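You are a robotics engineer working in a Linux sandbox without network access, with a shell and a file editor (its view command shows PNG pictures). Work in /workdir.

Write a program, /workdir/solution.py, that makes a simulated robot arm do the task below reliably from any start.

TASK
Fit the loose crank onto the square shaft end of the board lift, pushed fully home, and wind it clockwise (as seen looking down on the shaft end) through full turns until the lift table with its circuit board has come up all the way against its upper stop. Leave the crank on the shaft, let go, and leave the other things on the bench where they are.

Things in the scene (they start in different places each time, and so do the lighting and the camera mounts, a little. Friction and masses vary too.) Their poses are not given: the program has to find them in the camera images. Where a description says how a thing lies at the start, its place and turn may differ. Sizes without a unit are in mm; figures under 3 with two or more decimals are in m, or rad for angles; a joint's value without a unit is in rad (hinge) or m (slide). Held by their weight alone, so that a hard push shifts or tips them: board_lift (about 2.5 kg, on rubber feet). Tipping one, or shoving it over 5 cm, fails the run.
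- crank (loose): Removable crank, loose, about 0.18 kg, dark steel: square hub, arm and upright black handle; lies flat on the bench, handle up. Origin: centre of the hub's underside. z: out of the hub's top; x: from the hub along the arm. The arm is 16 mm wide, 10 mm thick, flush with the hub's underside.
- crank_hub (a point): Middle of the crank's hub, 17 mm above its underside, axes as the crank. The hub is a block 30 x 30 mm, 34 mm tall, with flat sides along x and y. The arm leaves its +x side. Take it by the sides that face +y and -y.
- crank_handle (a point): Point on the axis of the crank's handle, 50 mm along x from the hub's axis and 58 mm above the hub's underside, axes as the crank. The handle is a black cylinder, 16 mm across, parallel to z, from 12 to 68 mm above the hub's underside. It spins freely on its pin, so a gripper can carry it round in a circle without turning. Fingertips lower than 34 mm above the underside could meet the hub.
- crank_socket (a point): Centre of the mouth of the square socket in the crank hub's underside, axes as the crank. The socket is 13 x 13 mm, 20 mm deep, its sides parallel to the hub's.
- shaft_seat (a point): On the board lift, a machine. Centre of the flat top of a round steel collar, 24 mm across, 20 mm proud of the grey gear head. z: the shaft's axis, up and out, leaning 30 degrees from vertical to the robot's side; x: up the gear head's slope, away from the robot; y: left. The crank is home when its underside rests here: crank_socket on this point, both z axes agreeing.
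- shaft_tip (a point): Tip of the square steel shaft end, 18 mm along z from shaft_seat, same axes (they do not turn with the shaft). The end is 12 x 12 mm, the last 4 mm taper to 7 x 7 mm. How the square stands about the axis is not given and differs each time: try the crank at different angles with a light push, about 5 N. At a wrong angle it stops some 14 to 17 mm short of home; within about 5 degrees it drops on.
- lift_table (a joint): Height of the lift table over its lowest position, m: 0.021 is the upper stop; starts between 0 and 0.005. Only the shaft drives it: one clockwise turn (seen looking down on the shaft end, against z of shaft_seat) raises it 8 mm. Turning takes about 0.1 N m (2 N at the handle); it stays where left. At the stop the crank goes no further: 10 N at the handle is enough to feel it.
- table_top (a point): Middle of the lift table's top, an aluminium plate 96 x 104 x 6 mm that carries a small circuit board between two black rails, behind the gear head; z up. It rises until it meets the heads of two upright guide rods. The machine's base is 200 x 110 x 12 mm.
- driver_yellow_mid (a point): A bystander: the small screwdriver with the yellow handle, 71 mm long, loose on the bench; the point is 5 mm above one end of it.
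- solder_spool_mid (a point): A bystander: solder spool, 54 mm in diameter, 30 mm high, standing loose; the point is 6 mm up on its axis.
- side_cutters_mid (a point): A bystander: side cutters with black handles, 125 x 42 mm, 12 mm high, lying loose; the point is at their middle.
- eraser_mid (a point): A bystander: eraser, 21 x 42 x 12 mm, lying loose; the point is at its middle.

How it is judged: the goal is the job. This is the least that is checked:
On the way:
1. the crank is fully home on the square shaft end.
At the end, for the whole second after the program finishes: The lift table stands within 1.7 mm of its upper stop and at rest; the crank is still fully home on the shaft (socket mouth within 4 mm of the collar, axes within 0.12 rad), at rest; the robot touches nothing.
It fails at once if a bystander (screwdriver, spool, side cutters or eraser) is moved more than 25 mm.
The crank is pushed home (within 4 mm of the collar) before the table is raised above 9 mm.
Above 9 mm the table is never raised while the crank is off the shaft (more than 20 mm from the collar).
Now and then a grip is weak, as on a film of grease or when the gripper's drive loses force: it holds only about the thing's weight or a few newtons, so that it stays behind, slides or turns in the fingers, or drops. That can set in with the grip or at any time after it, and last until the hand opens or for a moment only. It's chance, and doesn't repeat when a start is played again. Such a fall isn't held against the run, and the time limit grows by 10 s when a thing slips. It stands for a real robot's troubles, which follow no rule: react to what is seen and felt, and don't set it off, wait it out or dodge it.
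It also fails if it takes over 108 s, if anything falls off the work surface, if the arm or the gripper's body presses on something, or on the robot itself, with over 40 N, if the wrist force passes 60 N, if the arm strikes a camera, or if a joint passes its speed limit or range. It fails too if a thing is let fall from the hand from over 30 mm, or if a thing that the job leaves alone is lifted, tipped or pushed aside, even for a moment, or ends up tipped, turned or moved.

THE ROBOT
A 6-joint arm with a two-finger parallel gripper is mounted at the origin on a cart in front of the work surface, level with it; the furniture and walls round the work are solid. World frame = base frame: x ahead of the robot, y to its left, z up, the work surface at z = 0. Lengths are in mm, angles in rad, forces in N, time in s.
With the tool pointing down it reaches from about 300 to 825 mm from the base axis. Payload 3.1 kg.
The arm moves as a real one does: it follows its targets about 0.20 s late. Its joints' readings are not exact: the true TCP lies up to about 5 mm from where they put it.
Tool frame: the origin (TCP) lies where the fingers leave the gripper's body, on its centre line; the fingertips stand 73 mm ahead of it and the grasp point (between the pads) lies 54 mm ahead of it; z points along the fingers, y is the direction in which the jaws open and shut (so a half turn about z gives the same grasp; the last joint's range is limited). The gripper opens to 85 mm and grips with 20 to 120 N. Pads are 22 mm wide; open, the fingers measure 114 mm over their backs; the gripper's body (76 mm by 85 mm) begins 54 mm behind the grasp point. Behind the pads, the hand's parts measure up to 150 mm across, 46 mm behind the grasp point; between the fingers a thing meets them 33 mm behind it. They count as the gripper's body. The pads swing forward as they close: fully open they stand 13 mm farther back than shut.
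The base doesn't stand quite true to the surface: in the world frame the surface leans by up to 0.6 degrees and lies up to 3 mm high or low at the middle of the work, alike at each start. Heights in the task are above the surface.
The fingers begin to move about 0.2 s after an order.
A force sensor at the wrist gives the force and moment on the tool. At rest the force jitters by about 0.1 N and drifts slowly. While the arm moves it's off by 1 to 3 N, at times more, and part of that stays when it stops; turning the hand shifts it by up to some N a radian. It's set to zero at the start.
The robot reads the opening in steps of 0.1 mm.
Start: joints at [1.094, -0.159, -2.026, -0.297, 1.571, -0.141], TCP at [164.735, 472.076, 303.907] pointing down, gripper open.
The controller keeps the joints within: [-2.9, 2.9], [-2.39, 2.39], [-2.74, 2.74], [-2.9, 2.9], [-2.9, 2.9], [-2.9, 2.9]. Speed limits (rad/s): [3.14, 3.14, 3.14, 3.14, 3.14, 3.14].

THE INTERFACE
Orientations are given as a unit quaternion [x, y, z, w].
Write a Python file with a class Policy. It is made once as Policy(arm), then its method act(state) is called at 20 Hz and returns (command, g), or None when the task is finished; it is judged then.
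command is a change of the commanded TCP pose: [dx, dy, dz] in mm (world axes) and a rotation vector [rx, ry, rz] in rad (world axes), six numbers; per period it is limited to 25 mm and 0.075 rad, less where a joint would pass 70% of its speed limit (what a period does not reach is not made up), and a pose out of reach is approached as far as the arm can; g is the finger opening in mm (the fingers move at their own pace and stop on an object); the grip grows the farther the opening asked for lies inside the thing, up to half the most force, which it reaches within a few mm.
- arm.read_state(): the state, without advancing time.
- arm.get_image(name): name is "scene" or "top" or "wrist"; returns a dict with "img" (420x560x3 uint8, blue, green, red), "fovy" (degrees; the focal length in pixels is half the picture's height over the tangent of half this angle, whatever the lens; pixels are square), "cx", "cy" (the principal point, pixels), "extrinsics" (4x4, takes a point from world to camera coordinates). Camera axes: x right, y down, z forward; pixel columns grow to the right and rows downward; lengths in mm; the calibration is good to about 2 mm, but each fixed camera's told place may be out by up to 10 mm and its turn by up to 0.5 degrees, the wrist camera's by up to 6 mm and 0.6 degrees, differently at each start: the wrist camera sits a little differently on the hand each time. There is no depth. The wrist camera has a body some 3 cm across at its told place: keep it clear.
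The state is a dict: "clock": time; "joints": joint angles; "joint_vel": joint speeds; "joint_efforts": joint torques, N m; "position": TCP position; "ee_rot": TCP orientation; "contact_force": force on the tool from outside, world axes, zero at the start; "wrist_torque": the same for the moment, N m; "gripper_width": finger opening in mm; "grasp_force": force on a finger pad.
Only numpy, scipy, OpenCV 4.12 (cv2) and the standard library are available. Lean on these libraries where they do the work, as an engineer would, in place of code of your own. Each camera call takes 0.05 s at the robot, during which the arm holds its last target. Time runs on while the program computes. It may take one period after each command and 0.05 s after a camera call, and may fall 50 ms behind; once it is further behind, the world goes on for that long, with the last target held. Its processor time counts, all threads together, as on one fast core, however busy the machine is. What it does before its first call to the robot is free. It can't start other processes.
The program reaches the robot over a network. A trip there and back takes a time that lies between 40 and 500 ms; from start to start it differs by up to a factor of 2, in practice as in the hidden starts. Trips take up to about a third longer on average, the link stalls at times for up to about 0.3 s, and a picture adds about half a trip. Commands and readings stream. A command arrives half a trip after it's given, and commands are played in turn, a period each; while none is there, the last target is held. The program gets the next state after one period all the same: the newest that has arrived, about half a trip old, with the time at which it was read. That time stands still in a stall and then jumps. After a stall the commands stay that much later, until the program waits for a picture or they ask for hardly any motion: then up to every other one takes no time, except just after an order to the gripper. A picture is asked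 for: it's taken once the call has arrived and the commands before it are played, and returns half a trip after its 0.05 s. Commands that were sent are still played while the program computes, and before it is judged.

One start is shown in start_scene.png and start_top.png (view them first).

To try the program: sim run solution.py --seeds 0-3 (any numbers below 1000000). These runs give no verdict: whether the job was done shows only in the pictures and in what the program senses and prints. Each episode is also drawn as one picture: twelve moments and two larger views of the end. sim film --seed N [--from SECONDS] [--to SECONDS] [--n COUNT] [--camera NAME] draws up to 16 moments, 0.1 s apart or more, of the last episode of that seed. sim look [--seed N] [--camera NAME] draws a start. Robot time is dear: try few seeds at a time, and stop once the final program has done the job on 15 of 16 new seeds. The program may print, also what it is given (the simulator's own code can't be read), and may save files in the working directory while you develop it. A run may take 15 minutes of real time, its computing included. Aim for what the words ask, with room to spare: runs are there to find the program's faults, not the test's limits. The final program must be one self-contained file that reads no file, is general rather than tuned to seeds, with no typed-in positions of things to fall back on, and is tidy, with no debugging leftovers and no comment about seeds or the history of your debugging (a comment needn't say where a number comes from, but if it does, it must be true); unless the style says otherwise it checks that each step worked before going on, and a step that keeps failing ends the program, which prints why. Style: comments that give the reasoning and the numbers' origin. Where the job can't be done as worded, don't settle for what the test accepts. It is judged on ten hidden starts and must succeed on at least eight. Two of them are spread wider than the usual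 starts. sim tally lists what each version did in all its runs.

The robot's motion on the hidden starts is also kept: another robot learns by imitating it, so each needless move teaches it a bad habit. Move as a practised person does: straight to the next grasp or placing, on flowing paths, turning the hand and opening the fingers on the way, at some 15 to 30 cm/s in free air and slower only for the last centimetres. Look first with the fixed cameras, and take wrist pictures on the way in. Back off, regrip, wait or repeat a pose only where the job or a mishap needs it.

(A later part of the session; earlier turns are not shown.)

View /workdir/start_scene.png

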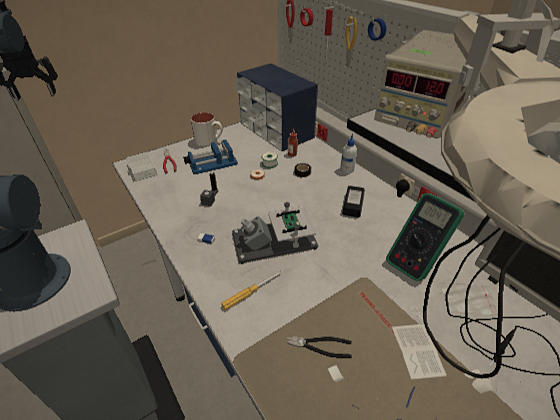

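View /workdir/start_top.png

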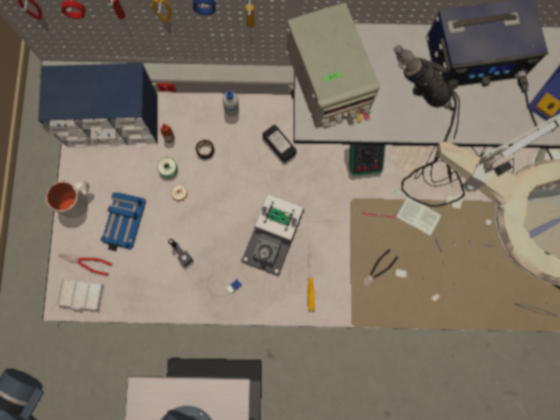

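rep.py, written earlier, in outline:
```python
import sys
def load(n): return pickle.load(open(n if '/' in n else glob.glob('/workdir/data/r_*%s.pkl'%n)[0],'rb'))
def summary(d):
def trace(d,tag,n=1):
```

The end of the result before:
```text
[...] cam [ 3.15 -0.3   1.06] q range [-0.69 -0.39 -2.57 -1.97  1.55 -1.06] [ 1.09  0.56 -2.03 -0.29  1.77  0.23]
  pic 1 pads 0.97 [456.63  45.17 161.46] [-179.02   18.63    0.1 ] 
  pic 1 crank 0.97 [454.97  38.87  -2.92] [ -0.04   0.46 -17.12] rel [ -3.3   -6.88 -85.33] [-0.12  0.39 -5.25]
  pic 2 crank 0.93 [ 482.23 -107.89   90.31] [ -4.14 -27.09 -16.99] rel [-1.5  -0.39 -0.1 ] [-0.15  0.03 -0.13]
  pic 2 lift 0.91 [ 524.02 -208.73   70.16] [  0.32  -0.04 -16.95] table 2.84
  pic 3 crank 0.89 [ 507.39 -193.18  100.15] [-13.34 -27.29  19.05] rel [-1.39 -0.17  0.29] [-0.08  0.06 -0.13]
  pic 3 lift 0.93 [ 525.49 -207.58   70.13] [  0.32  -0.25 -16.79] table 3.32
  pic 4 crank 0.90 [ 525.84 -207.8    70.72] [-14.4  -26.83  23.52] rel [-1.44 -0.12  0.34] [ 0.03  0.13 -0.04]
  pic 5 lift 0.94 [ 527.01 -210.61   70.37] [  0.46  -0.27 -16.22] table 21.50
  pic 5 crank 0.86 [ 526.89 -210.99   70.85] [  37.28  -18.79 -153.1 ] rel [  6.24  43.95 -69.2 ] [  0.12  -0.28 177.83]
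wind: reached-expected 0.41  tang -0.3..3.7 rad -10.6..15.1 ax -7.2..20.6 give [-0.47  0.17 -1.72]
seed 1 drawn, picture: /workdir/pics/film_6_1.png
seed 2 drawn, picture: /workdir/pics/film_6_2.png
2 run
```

```bash
cd /workdir; export OMP_NUM_THREADS=1 OPENBLAS_NUM_THREADS=1; python3 rep.py 6541986 feel 3; python3 rep.py 6541986 wind 3;  python3 rep.py 3757891 wind 4; python3 - <<'E'
from rep import *
tile(pictures(load('6541986'))+pictures(load('3757891')),3)
E
```

View /workdir/m.png

```text
7.51 feel_down [ 0.    0.   25.97] [-0.81  4.13 31.7 ] 40.9 40.0 F [-1.6  -0.89 -1.3 ] w 29.1 62
7.66 feel_down [ 0.    0.   21.47] [-0.57  1.73 29.88] 40.9 40.7 F [-1.56 -1.18 -0.66] w 29.1 62
7.81 feel_down [-0. -0. 18.] [-1.55  0.92 26.14] 40.9 40.8 F [-2.37 -1.31 -1.  ] w 29.1 62
7.96 feel_down [-0. -0. 18.] [-0.61  0.23 22.74] 40.9 40.9 F [-1.89 -1.21 -0.66] w 29.1 62
8.11 feel_down [ 0.    0.   17.65] [-0.43 -0.32 19.35] 40.9 40.9 F [-1.44 -0.99 -0.81] w 29.1 62
8.26 feel_down [-0.    0.   16.59] [-0.18 -0.52 18.29] 40.9 40.9 F [-1.91 -1.05 -1.  ] w 29.1 62
8.41 feel_down [ 0.    0.   16.13] [-0.01 -0.63 17.83] 40.9 40.9 F [-1.68 -1.08 -0.88] w 29.1 62
8.56 feel_down [ 0.   0.  15.3] [-0.05 -0.74 17.  ] 40.9 40.9 F [-1.81 -1.14 -1.08] w 29.1 62
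8.71 feel_down [ 0.   0.  14.7] [-0.02 -0.84 16.4 ] 40.9 40.8 F [-1.84 -1.15 -1.09] w 29.1 62
8.86 feel_down [-0.    0.   13.97] [-0.01 -0.62 15.67] 40.9 40.8 F [-1.8  -1.08 -0.87] w 29.1 62
9.01 feel_down [ 0.    0.   13.27] [ 0.04 -0.07 14.97] 40.9 40.9 F [-1.92 -1.07 -0.8 ] w 29.1 62
9.16 feel_down [ 0.    0.   12.56] [ 0.05  0.18 14.26] 40.9 40.9 F [-1.8  -1.27 -1.11] w 29.1 62
9.31 feel_down [ 0.    0.   11.86] [ 0.02  0.08 13.56] 40.9 40.9 F [-1.73 -1.13 -0.98] w 29.1 62
9.46 feel_down [ 0.    0.   11.16] [ 0.02  0.06 12.86] 40.9 40.9 F [-1.67 -1.07 -0.79] w 29.1 62
9.61 feel_down [0.   0.   7.92] [ 0.01  0.03 12.15] 40.9 40.9 F [-1.82 -1.21 -0.86] w 29.1 62
9.76 feel_down [ 0.   -0.    4.43] [ 0.03  0.01 11.43] 40.9 40.9 F [-1.92 -1.26 -0.75] w 29.1 62
9.91 feel_down [0.   0.   2.08] [0.08 0.01 9.08] 40.9 40.9 F [-1.78 -1.39 -0.92] w 29.1 62
10.06 feel_down [0.  0.  0.8] [-0.07 -0.    5.76] 40.9 40.9 F [-1.63 -1.12 -0.68] w 29.1 62
10.21 feel_down [0.  0.  0.8] [ 0.01 -0.    3.13] 40.9 40.9 F [-1.85 -1.23 -0.95] w 29.1 62
10.36 feel_down [0.   0.   0.29] [-0.05 -0.    1.39] 40.9 40.9 F [-1.72 -1.22 -1.02] w 29.1 62
10.51 feel_down [ 0.    0.   -0.15] [ 0.02 -0.    0.95] 40.9 40.9 F [-1.82 -1.1  -0.92] w 29.1 62
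10.66 feel_down [ 0.    0.   -0.55] [ 0.05 -0.01  0.55] 40.9 40.9 F [-1.81 -0.99 -1.1 ] w 29.1 62
10.81 feel_down [ 0.    0.   -0.76] [ 0.33 -0.04  0.34] 40.9 40.9 F [-2.46 -0.96  2.63] w 29.1 62
12.25 hold_until [36.73 31.88 34.34] [14.15  8.58 28.46] 41.0 40.5 F [-1.14 -2.21  0.29] w 45.0 0
12.40 hold_until [36.73 31.88 34.34] [26.01 21.39 32.27] 41.0 40.7 F [-0.54 -0.72  1.38] w 45.0 0
12.55 hold_until [36.73 31.88 34.34] [33.55 33.77 33.47] 41.0 41.1 F [-0.28  0.28  0.65] w 45.0 0
12.70 hold_until [36.73 31.88 34.34] [35.42 32.54 33.84] 41.0 41.1 F [-0.46 -1.2   0.98] w 27.9 0
12.85 [ 0.01 -0.01 13.89 -0.1  -0.31 -0.54] [0. 0. 0.] z -0.21 w 14.3 58
13.00 [ 0.05 -0.01 13.89 -0.2  -0.67 -0.85] [0. 0. 0.] z -0.25 w 14.3 58
13.15 [ 0.14 -0.   13.89 -0.32 -1.29 -1.09] [0. 0. 0.] z -0.29 w 14.3 58
13.30 [ 0.28  0.03 13.89  0.25 -0.85 -1.33] [ 0.  0. -0.] z -0.22 w 14.3 58
13.45 [ 0.46  0.11 13.89  1.98 -1.75 -0.19] [ 0.    0.   -0.02] z -0.36 w 14.3 59
13.60 [ 0.68  0.25 13.89  1.42 -1.69 -0.66] [ 0.    0.   -0.02] z -0.29 w 14.3 59
13.75 [ 0.92  0.43 13.89  1.55  0.07 -2.43] [ 0.    0.   -0.02] z -0.04 w 14.3 58
13.90 [ 1.16  0.66 13.89  1.89  1.6  -2.55] [ 0.    0.   -0.06] z 0.16 w 14.3 58
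14.05 [ 1.4   0.9  13.89  1.76  0.39 -3.87] [ 0.   0.  -0.1] z 0.28 w 14.3 58
14.20 [ 1.64  1.13 13.89  1.53 -5.83 -4.99] [-0.02  0.03 -0.19] z 0.12 w 14.3 58
14.35 [ 1.88  1.36 13.89  1.38 -5.4  -7.19] [-0.05  0.1  -0.29] z 0.76 w 14.3 58
14.50 [ 2.12  1.59 13.89  1.72 -4.7  -7.14] [-0.06  0.17 -0.43] z 1.15 w 14.3 58
14.65 [ 2.36  1.82 13.89  1.91 -4.78 -6.67] [-0.05  0.23 -0.56] z 1.28 w 14.3 58
14.80 [ 2.6   2.05 13.89  1.74 -3.76 -6.71] [-0.03  0.28 -0.69] z 1.40 w 14.3 58
14.95 [ 2.84  2.28 13.89  1.78 -2.54 -6.2 ] [-0.01  0.32 -0.82] z 1.53 w 14.3 59
15.10 [ 3.08  2.51 13.89  1.43 -2.23 -5.05] [-0.01  0.32 -0.93] z 1.63 w 14.3 59
15.25 [ 3.32  2.76 13.89  1.41 -2.15 -2.73] [-0.    0.33 -1.02] z 1.29 w 14.3 59
15.40 [ 3.56  3.01 13.89  2.5  -0.58  1.59] [-0.    0.33 -1.03] z 0.60 w 14.3 59
15.55 [ 3.8   3.25 13.89  2.41 -1.15  3.03] [-0.    0.33 -1.03] z -0.01 w 14.3 60
15.70 [ 4.04  3.47 13.89  2.48 -2.81  4.03] [ 0.    0.33 -1.03] z -0.10 w 14.3 60
15.85 [ 4.28  3.68 13.89  2.55  0.02  7.37] [ 0.02  0.32 -0.99] z -0.12 w 14.3 60
15.99 [ 4.52  3.9  13.89  3.74  6.16 13.34] [ 0.01  0.33 -0.85] z -0.34 w 14.3 61
16.14 [ 4.76  4.14 13.89  3.23  0.72 13.27] [-0.04  0.38 -0.59] z -0.67 w 14.3 61
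16.30 [ 5.    4.38 13.89  2.66  4.78 19.29] [-0.04  0.39 -0.32] z -1.03 w 14.3 62
16.45 [ 5.24  4.64 13.89  3.37  3.67 17.94] [-0.06  0.46  0.07] z -1.10 w 14.3 62
16.60 [ 5.48  4.89 13.89  3.01  1.67 15.74] [-0.06  0.47  0.37] z -1.16 w 14.3 61
16.75 [ 5.72  5.13 13.89  2.99  1.74 14.9 ] [-0.06  0.47  0.64] z -1.23 w 14.3 61
16.90 [ 5.96  5.36 13.89  2.18  2.23 14.77] [-0.05  0.48  0.89] z -1.26 w 14.3 61
17.04 [ 6.2   5.58 13.89  2.29  2.11 12.43] [-0.05  0.48  1.13] z -1.27 w 14.3 61
17.20 [ 6.44  5.81 13.89  2.8   1.53 11.06] [-0.05  0.48  1.32] z -1.39 w 14.3 61
17.35 [ 6.68  6.03 13.89  3.02  4.05 10.04] [-0.04  0.49  1.5 ] z -1.21 w 14.3 60
17.50 [ 6.92  6.26 13.89  2.12  5.94  7.92] [0.02 0.5  1.64] z -0.81 w 14.3 60
17.65 [ 7.16  6.5  13.89  1.77  9.24  5.57] [0.14 0.49 1.74] z -0.28 w 14.3 60
17.80 [ 7.4   6.75 13.89  1.87 12.59  2.22] [0.31 0.44 1.77] z 0.34 w 14.3 59
17.95 [ 7.64  7.01 13.89  2.21 15.05 -0.45] [0.53 0.3  1.77] z 1.03 w 14.3 59
18.10 [ 7.88  7.29 13.89  2.24 10.05 -4.47] [0.72 0.1  1.76] z 1.23 w 14.3 59
18.25 [ 8.12  7.61 13.89  2.66  6.56 -2.16] [ 0.81 -0.08  1.68] z 0.87 w 14.3 59
18.40 [ 8.36  7.88 13.89  1.77  2.35 -5.41] [ 0.82 -0.11  1.64] z 0.86 w 14.3 59
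18.55 [ 8.6   8.1  13.89  1.75  1.64 -6.67] [ 0.82 -0.12  1.53] z 1.10 w 14.3 59
18.70 [ 8.84  8.34 13.89  2.28  2.04 -5.85] [ 0.82 -0.12  1.41] z 1.19 w 14.3 59
18.85 [ 9.08  8.57 13.89  2.34  0.88 -6.01] [ 0.82 -0.12  1.3 ] z 1.26 w 14.3 59
18.97 [ 9.32  8.76 13.89  1.98  0.78 -5.32] [ 0.82 -0.12  1.19] z 1.30 w 14.3 59
19.15 [ 9.56  9.05 13.89  2.35 -0.78 -4.67] [ 0.82 -0.12  1.09] z 1.23 w 14.3 59
19.30 [ 9.8   9.19 13.89  2.7  -0.93 -4.98] [ 0.82 -0.12  1.02] z 1.28 w 14.3 59
19.45 [10.04  9.34 13.89  2.3  -0.53 -4.74] [ 0.82 -0.12  0.94] z 1.29 w 14.3 59
19.60 [10.28  9.55 13.89  2.91 -0.91 -4.11] [ 0.82 -0.12  0.86] z 1.25 w 14.3 59
19.75 [10.52  9.79 13.89  2.57  1.58 -0.67] [ 0.82 -0.12  0.8 ] z 1.08 w 14.3 59
19.90 [10.76 10.04 13.89  2.5   4.72  1.98] [ 0.81 -0.11  0.8 ] z 0.77 w 14.3 60
20.05 [11.   10.29 13.89  2.77  3.56  2.79] [ 0.76 -0.07  0.8 ] z 0.64 w 14.3 60
20.20 [11.24 10.53 13.89  1.99 -5.41 -2.47] [ 0.77 -0.09  0.79] z 0.58 w 14.3 59
20.35 [11.48 10.75 13.89  2.93 -5.36  1.81] [ 0.8  -0.17  0.77] z 0.16 w 14.3 60
20.50 [11.72 10.99 13.89  2.66 -2.31  4.27] [ 0.81 -0.22  0.78] z -0.01 w 14.3 60
20.65 [11.96 11.24 13.89  2.31 -1.35  3.55] [ 0.81 -0.22  0.8 ] z -0.05 w 14.3 60
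20.80 [12.2  11.48 13.89  2.4  -1.29  2.15] [ 0.81 -0.22  0.81] z -0.07 w 14.3 60
20.94 [12.44 11.71 13.89  2.16 -1.76  0.57] [ 0.81 -0.22  0.81] z -0.07 w 14.3 59
21.10 [12.68 11.96 13.89  1.95 -2.14 -1.42] [ 0.81 -0.22  0.81] z -0.08 w 14.3 59
21.25 [12.92 12.18 13.89  2.6  -3.19 -2.6 ] [ 0.78 -0.24  0.79] z -0.19 w 14.3 59
21.40 [13.14 12.42 13.89  1.94 -3.07 -4.09] [ 0.76 -0.25  0.75] z 0.00 w 14.3 59
21.55 [13.32 12.66 13.89  1.61 -2.6  -4.9 ] [ 0.74 -0.25  0.67] z 0.21 w 14.3 59
21.70 [13.44 12.87 13.89  1.14 -3.93 -4.17] [ 0.72 -0.25  0.59] z 0.10 w 14.3 59
21.85 [13.52 13.05 13.89  1.66 -3.72 -4.9 ] [ 0.67 -0.23  0.51] z 0.05 w 14.3 59
22.00 [13.54 13.24 13.89  2.17 -3.56 -5.61] [ 0.64 -0.21  0.42] z 0.27 w 14.3 59
22.14 [13.55 13.39 13.89  1.24 -3.67 -6.05] [ 0.62 -0.19  0.32] z 0.48 w 14.3 59
22.30 [13.57 13.48 13.89  1.35 -5.72 -6.71] [ 0.58 -0.15  0.19] z 0.56 w 14.3 59
22.45 [13.6  13.52 13.89  1.3  -7.34 -6.54] [ 0.52 -0.07  0.07] z 0.58 w 14.3 59
22.60 [13.63 13.55 13.89  1.18 -8.47 -6.75] [ 0.45  0.04 -0.06] z 0.59 w 14.3 59
22.75 [13.65 13.57 13.89  1.37 -9.91 -6.53] [ 0.36  0.17 -0.19] z 0.58 w 14.3 59
22.90 [13.68 13.59 13.89  1.25 -9.6  -6.55] [ 0.27  0.32 -0.31] z 0.70 w 14.3 59
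23.05 [ 13.71  13.62  13.89   1.3  -10.6   -6.73] [ 0.18  0.47 -0.44] z 0.72 w 14.3 59
23.20 [13.74 13.64 13.89  1.37 -9.56 -6.64] [ 0.09  0.62 -0.56] z 0.89 w 14.3 59
23.35 [13.76 13.66 13.89  1.35 -8.96 -6.52] [ 0.01  0.78 -0.69] z 1.05 w 14.3 59
23.50 [13.79 13.68 13.89  0.96 -9.22 -6.2 ] [-0.07  0.93 -0.82] z 1.46 w 14.3 59
23.65 [13.82 13.71 13.89  1.29 -8.42 -6.69] [-0.13  1.07 -0.94] z 1.84 w 14.3 59
23.80 [13.84 13.73 13.89  1.19 -7.6  -5.83] [-0.19  1.19 -1.06] z 1.85 w 14.3 59
23.95 [13.87 13.76 13.89  1.09 -7.32 -5.7 ] [-0.24  1.31 -1.17] z 1.86 w 14.3 59
24.10 [13.9  13.78 13.89  1.27 -6.86 -5.68] [-0.28  1.41 -1.28] z 1.90 w 14.3 59
24.24 [13.92 13.8  13.89  1.36 -6.51 -5.43] [-0.32  1.51 -1.38] z 1.91 w 14.3 59
24.40 [13.95 13.83 13.89  1.16 -6.08 -5.38] [-0.35  1.61 -1.48] z 1.94 w 14.3 59
24.55 [13.98 13.85 13.89  1.36 -5.65 -5.18] [-0.37  1.69 -1.58] z 1.96 w 14.3 59
24.70 [14.01 13.89 13.89  1.06 -2.69 -3.57] [-0.39  1.76 -1.67] z 1.97 w 14.3 59
24.85 [14.03 13.94 13.89  1.7   1.62  1.23] [-0.39  1.77 -1.69] z 1.72 w 14.3 60
25.00 [14.06 14.01 13.89  2.47  3.93  1.53] [-0.39  1.74 -1.69] z 0.82 w 14.3 60
25.15 [14.09 14.11 13.89  0.38  3.09  1.21] [-0.38  1.69 -1.69] z -0.57 w 14.3 60
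25.30 [14.11 14.11 13.89  1.4   8.12  0.88] [-0.38  1.61 -1.69] z -0.41 w 14.3 60
25.45 [14.14 14.12 13.89  1.65  9.72  0.25] [-0.38  1.46 -1.69] z -0.26 w 14.3 60
25.60 [14.17 14.14 13.89  1.8   9.79  0.86] [-0.38  1.28 -1.69] z -0.29 w 14.3 60
25.74 [14.19 14.17 13.89  1.93  9.22  1.35] [-0.38  1.11 -1.69] z -0.33 w 14.3 60
25.90 [14.22 14.19 13.89  2.43  8.86  1.15] [-0.39  0.96 -1.69] z -0.36 w 14.3 60
26.05 [14.25 14.21 13.89  3.8   8.52  0.55] [-0.4   0.8  -1.69] z -0.32 w 14.3 60
26.20 [14.28 14.23 13.89  4.78  8.54 -0.26] [-0.41  0.66 -1.69] z -0.27 w 14.3 60
26.35 [14.3  14.25 13.89  6.06  8.37 -0.89] [-0.42  0.51 -1.69] z -0.22 w 14.3 60
26.50 [14.33 14.27 13.89  7.14  8.14 -1.44] [-0.44  0.37 -1.7 ] z -0.17 w 14.3 60
26.65 [14.36 14.29 13.89  8.07  8.98 -2.3 ] [-0.46  0.23 -1.71] z -0.07 w 14.3 60
12.96 hold_until [46.32 14.76 33.53] [13.97  3.02 26.57] 18.2 18.0 F [-3.99  0.33  1.88] w 45.0 0
13.16 hold_until [46.32 14.76 33.53] [34.45 10.46 32.36] 18.2 18.0 F [-3.93  0.15  1.71] w 45.0 0
13.35 hold_until [46.32 14.76 33.53] [44.79 16.1  32.39] 18.2 18.3 F [-3.99 -0.46  1.02] w 42.5 0
13.55 [ 0.   -0.01 14.67  0.    0.    0.  ] [0. 0. 0.] z -0.51 w 14.3 59
13.76 [ 0.05 -0.01 14.67 -0.39 -1.21 -1.39] [ 0.  0. -0.] z -0.41 w 14.3 58
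13.95 [ 0.18 -0.   14.67 -0.15 -1.78 -1.88] [ 0.    0.   -0.01] z -0.42 w 14.3 58
14.15 [ 0.39  0.07 14.67 -0.14 -3.26 -3.43] [-0.01  0.   -0.06] z 0.77 w 14.3 58
14.35 [ 0.68  0.21 14.67  1.77 -4.31 -1.03] [-0.06  0.01 -0.13] z 0.94 w 14.3 59
14.55 [ 1.    0.44 14.67  1.86 -3.36  1.16] [-0.12  0.02 -0.13] z 0.80 w 14.3 59
14.76 [ 1.32  0.75 14.67  1.63 -1.43  1.23] [-0.13  0.03 -0.13] z 0.57 w 14.3 59
14.96 [ 1.64  1.06 14.67  0.71 -0.55  1.52] [-0.13  0.03 -0.13] z 0.45 w 14.3 59
15.16 [ 1.96  1.35 14.67  1.37 -6.13  0.78] [-0.14  0.07 -0.13] z 0.06 w 14.3 59
15.36 [ 2.28  1.67 14.67  1.65 -2.81 -0.39] [-0.15  0.15 -0.13] z 0.13 w 14.3 59
15.56 [ 2.6   2.01 14.67  1.72 -1.77  1.44] [-0.15  0.16 -0.13] z 0.06 w 14.3 59
15.76 [ 2.92  2.36 14.67  1.78 -3.    5.48] [-0.15  0.17 -0.11] z -1.05 w 14.3 60
15.95 [ 3.24  2.66 14.67  2.72 -2.95  4.69] [-0.13  0.18 -0.04] z -1.12 w 14.3 59
16.15 [ 3.56  2.97 14.67  2.29 -5.57  0.94] [-0.11  0.19 -0.02] z -1.02 w 14.3 59
16.35 [ 3.88  3.27 14.67  2.56 -7.03 -3.16] [ 0.05  0.2  -0.05] z -0.75 w 14.3 59
16.56 [ 4.2   3.58 14.67  2.78 -6.04 -3.97] [ 0.19  0.16 -0.13] z -0.54 w 14.3 59
16.76 [ 4.52  3.86 14.67  2.99 -5.39 -2.27] [ 0.29  0.11 -0.19] z -0.37 w 14.3 59
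16.96 [ 4.84  4.1  14.67  4.1   1.31  0.53] [ 0.33  0.07 -0.24] z -0.10 w 14.3 59
17.16 [ 5.16  4.49 14.67  2.85  1.6   0.75] [ 0.3   0.13 -0.23] z -0.61 w 14.3 59
17.35 [ 5.48  4.85 14.67  3.34  3.38  4.11] [ 0.3   0.19 -0.21] z -0.90 w 14.3 60
17.56 [ 5.8   5.19 14.67  2.64  2.2   3.83] [ 0.3   0.21 -0.17] z -0.99 w 14.3 60
17.75 [ 6.12  5.51 14.67  2.33 -1.49 -3.93] [ 0.3   0.21 -0.16] z -0.34 w 14.3 59
17.96 [ 6.44  5.85 14.67  1.9  -3.06 -5.25] [ 0.29  0.21 -0.3 ] z -0.05 w 14.3 59
18.16 [ 6.76  6.17 14.67  1.55 -2.63 -2.47] [ 0.26  0.2  -0.39] z -0.30 w 14.3 59
18.35 [ 7.08  6.47 14.67  1.62 -2.3  -0.74] [ 0.25  0.2  -0.41] z -0.48 w 14.3 59
18.56 [ 7.4   6.8  14.67  1.22 -1.99  0.61] [ 0.24  0.2  -0.41] z -0.42 w 14.3 59
18.75 [ 7.72  7.12 14.67  1.4   0.09  0.27] [ 0.24  0.2  -0.41] z -0.13 w 14.3 59
18.95 [ 8.04  7.43 14.67  1.42 -0.12 -1.2 ] [ 0.24  0.2  -0.41] z -0.01 w 14.3 59
19.14 [ 8.36  7.73 14.67  1.   -3.86  0.32] [ 0.22  0.27 -0.42] z -0.38 w 14.3 59
19.35 [ 8.68  8.06 14.67  1.45 -2.26 -2.08] [ 0.22  0.31 -0.43] z -0.12 w 14.3 59
19.56 [ 9.    8.42 14.67  2.01 -1.71  2.72] [ 0.22  0.31 -0.44] z -0.50 w 14.3 60
19.75 [ 9.32  8.73 14.67  2.4  -1.89  6.62] [ 0.22  0.31 -0.36] z -1.10 w 14.3 60
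19.96 [ 9.64  9.06 14.67  2.43 -2.8   4.9 ] [ 0.23  0.32 -0.28] z -1.11 w 14.3 60
20.15 [ 9.96  9.36 14.67  2.32 -7.28 -0.77] [ 0.28  0.33 -0.25] z -0.96 w 14.3 59
20.35 [10.28  9.66 14.67  2.71 -6.06 -2.59] [ 0.43  0.32 -0.28] z -0.78 w 14.3 59
20.55 [10.6   9.96 14.67  2.76 -4.51 -1.66] [ 0.53  0.28 -0.33] z -0.65 w 14.3 59
20.75 [10.92 10.23 14.67  2.47 -3.28 -2.29] [ 0.6   0.23 -0.36] z -0.42 w 14.3 59
20.96 [11.24 10.56 14.67  3.63  7.02  4.93] [ 0.59  0.25 -0.39] z -0.65 w 14.3 60
21.15 [11.56 10.91 14.67  3.24  4.23  3.51] [ 0.57  0.29 -0.38] z -0.84 w 14.3 60
21.35 [11.88 11.26 14.67  3.03  2.84  4.31] [ 0.58  0.35 -0.35] z -0.94 w 14.3 60
21.55 [12.2  11.59 14.67  2.94  1.38  2.94] [ 0.58  0.36 -0.31] z -0.92 w 14.3 60
21.76 [12.52 11.93 14.67  1.92 -2.33 -5.82] [ 0.58  0.36 -0.36] z 0.05 w 14.3 59
21.96 [12.84 12.26 14.67  2.07 -3.58 -3.8 ] [ 0.56  0.35 -0.48] z -0.26 w 14.3 59
22.16 [13.16 12.57 14.67  1.72 -2.45 -2.05] [ 0.52  0.34 -0.54] z -0.41 w 14.3 59
22.36 [13.48 12.88 14.67  1.36 -3.1   0.56] [ 0.52  0.34 -0.55] z -0.60 w 14.3 59
22.56 [13.8  13.18 14.67  1.71 -2.31  2.87] [ 0.49  0.35 -0.55] z -0.67 w 14.3 60
22.76 [14.06 13.51 14.67  1.41  0.12  1.89] [ 0.49  0.36 -0.55] z -0.31 w 14.3 60
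22.96 [14.23 13.81 14.67  1.62 -4.13  0.61] [ 0.49  0.36 -0.55] z -0.27 w 14.3 59
23.16 [14.32 14.04 14.67  1.22 -4.26  1.56] [ 0.46  0.46 -0.55] z -0.55 w 14.3 60
23.35 [14.33 14.19 14.67  1.22 -4.15  1.17] [ 0.46  0.53 -0.55] z -0.48 w 14.3 60
23.56 [14.37 14.27 14.67  1.44 -2.56 -0.09] [ 0.46  0.58 -0.55] z -0.30 w 14.3 59
23.75 [14.4  14.32 14.67  1.53 -1.14 -0.02] [ 0.46  0.58 -0.55] z -0.23 w 14.3 59
23.96 [14.44 14.36 14.67  1.75 -1.28  0.7 ] [ 0.46  0.58 -0.55] z -0.26 w 14.3 59
24.16 [14.48 14.4  14.67  1.59 -1.08  1.66] [ 0.46  0.58 -0.55] z -0.29 w 14.3 59
24.35 [14.51 14.44 14.67  1.67 -0.79  2.27] [ 0.46  0.58 -0.55] z -0.34 w 14.3 60
24.56 [14.55 14.48 14.67  1.65 -1.42  2.91] [ 0.46  0.58 -0.55] z -0.39 w 14.3 60
24.75 [14.58 14.52 14.67  1.88 -1.77  3.25] [ 0.46  0.58 -0.54] z -0.46 w 14.3 60
24.96 [14.62 14.55 14.67  1.93 -1.06  3.63] [ 0.46  0.58 -0.53] z -0.50 w 14.3 60
25.15 [14.66 14.59 14.67  2.09 -1.32  4.27] [ 0.46  0.58 -0.5 ] z -0.55 w 14.3 60
25.35 [14.69 14.63 14.67  1.88 -1.43  4.88] [ 0.46  0.58 -0.45] z -0.61 w 14.3 60
25.56 [14.73 14.66 14.67  1.97 -1.53  5.42] [ 0.46  0.58 -0.39] z -0.70 w 14.3 60
25.75 [14.76 14.7  14.67  2.04 -1.79  6.12] [ 0.46  0.58 -0.31] z -0.78 w 14.3 60
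25.95 [14.8  14.74 14.67  2.24 -2.06  7.21] [ 0.46  0.58 -0.2 ] z -0.90 w 14.3 60
26.16 [14.84 14.78 14.67  2.01 -1.91  8.04] [ 0.46  0.58 -0.07] z -1.05 w 14.3 60
26.35 [14.87 14.81 14.67  2.22 -2.06  8.9 ] [0.47 0.58 0.09] z -1.19 w 14.3 60
26.55 [14.91 14.85 14.67  2.06 -2.25 10.18] [0.47 0.59 0.28] z -1.36 w 14.3 61
26.75 [14.94 14.89 14.67  2.09 -2.32  9.02] [0.48 0.6  0.48] z -1.30 w 14.3 61
26.95 [14.98 14.93 14.67  2.23 -2.53  8.15] [0.49 0.61 0.65] z -1.27 w 14.3 60
27.16 [15.02 14.97 14.67  2.4  -2.39  7.23] [0.5  0.62 0.8 ] z -1.24 w 14.3 60
27.36 [15.05 15.01 14.67  2.21 -2.36  6.65] [0.51 0.62 0.92] z -1.20 w 14.3 60
27.56 [15.09 15.04 14.67  2.42 -2.48  6.01] [0.52 0.63 1.02] z -1.16 w 14.3 60
27.76 [15.12 15.08 14.67  2.26 -2.52  5.65] [0.53 0.64 1.11] z -1.14 w 14.3 60
27.95 [15.16 15.12 14.67  2.27 -2.6   5.05] [0.54 0.65 1.18] z -1.12 w 14.3 60
28.15 [15.2  15.15 14.67  2.39 -3.09  4.54] [0.56 0.67 1.24] z -1.09 w 14.3 60
28.36 [15.23 15.19 14.67  2.61 -2.87  4.1 ] [0.59 0.68 1.28] z -1.07 w 14.3 60
28.55 [15.27 15.23 14.67  2.51 -2.85  3.99] [0.61 0.69 1.31] z -1.06 w 14.3 60
28.75 [15.3  15.26 14.67  2.41 -3.17  3.72] [0.64 0.71 1.34] z -1.05 w 14.3 60
28.96 [15.34 15.3  14.67  2.51 -3.27  3.29] [0.67 0.72 1.35] z -1.04 w 14.3 60
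29.16 [15.38 15.34 14.67  2.36 -3.52  2.87] [0.71 0.74 1.36] z -1.03 w 14.3 60
29.36 [15.41 15.37 14.67  2.51 -3.52  2.81] [0.75 0.75 1.36] z -1.01 w 14.3 60
29.56 [15.45 15.41 14.67  4.68 -4.14  0.52] [0.8  0.77 1.36] z -0.81 w 14.3 59
29.75 [15.48 15.44 14.67  6.57 -4.61 -3.34] [0.86 0.79 1.33] z -0.31 w 14.3 59
29.96 [15.52 15.47 14.67  8.39 -5.64 -5.51] [0.95 0.81 1.24] z -0.05 w 14.3 59
32.12 hold_until [-37.92 -34.26  36.41] [-41.2  -33.49  57.58] 18.3 18.0 F [-4.12 -0.31  0.63] w 45.0 0
32.33 hold_until [-37.92 -34.26  36.41] [-40.51 -34.38  41.2 ] 18.3 18.0 F [-4.18  0.05  1.01] w 45.0 0
32.52 hold_until [-37.92 -34.26  36.41] [-38.72 -34.5   37.53] 18.3 18.2 F [-4.01 -0.19  1.16] w 27.9 0
32.72 [ 0.01 -0.   -0.69  0.23 -0.96 -0.1 ] [0. 0. 0.] z 3.58 w 13.9 58
32.92 [ 0.05 -0.01 -0.69  0.24 -1.16  0.29] [0. 0. 0.] z 3.46 w 13.9 59
33.12 [ 0.09 -0.01 -0.69  0.01 -0.68 -0.85] [0. 0. 0.] z 3.73 w 13.9 59
33.32 [ 0.12  0.02 -0.69  1.03 -1.16  0.02] [ 0.  0. -0.] z 3.53 w 13.9 59
33.52 [ 0.16  0.07 -0.69  2.38 -2.48  1.96] [-0.  0. -0.] z 3.04 w 13.9 59
33.72 [ 0.19  0.11 -0.69  4.39 -2.75  2.08] [-0.02  0.   -0.  ] z 2.92 w 13.9 59
33.92 [ 0.23  0.14 -0.69  6.09 -2.72  1.28] [-0.05  0.01 -0.  ] z 3.11 w 13.9 59
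34.12 [ 0.27  0.18 -0.69  7.94 -3.29 -0.11] [-0.07  0.01 -0.  ] z 3.35 w 13.9 59
```

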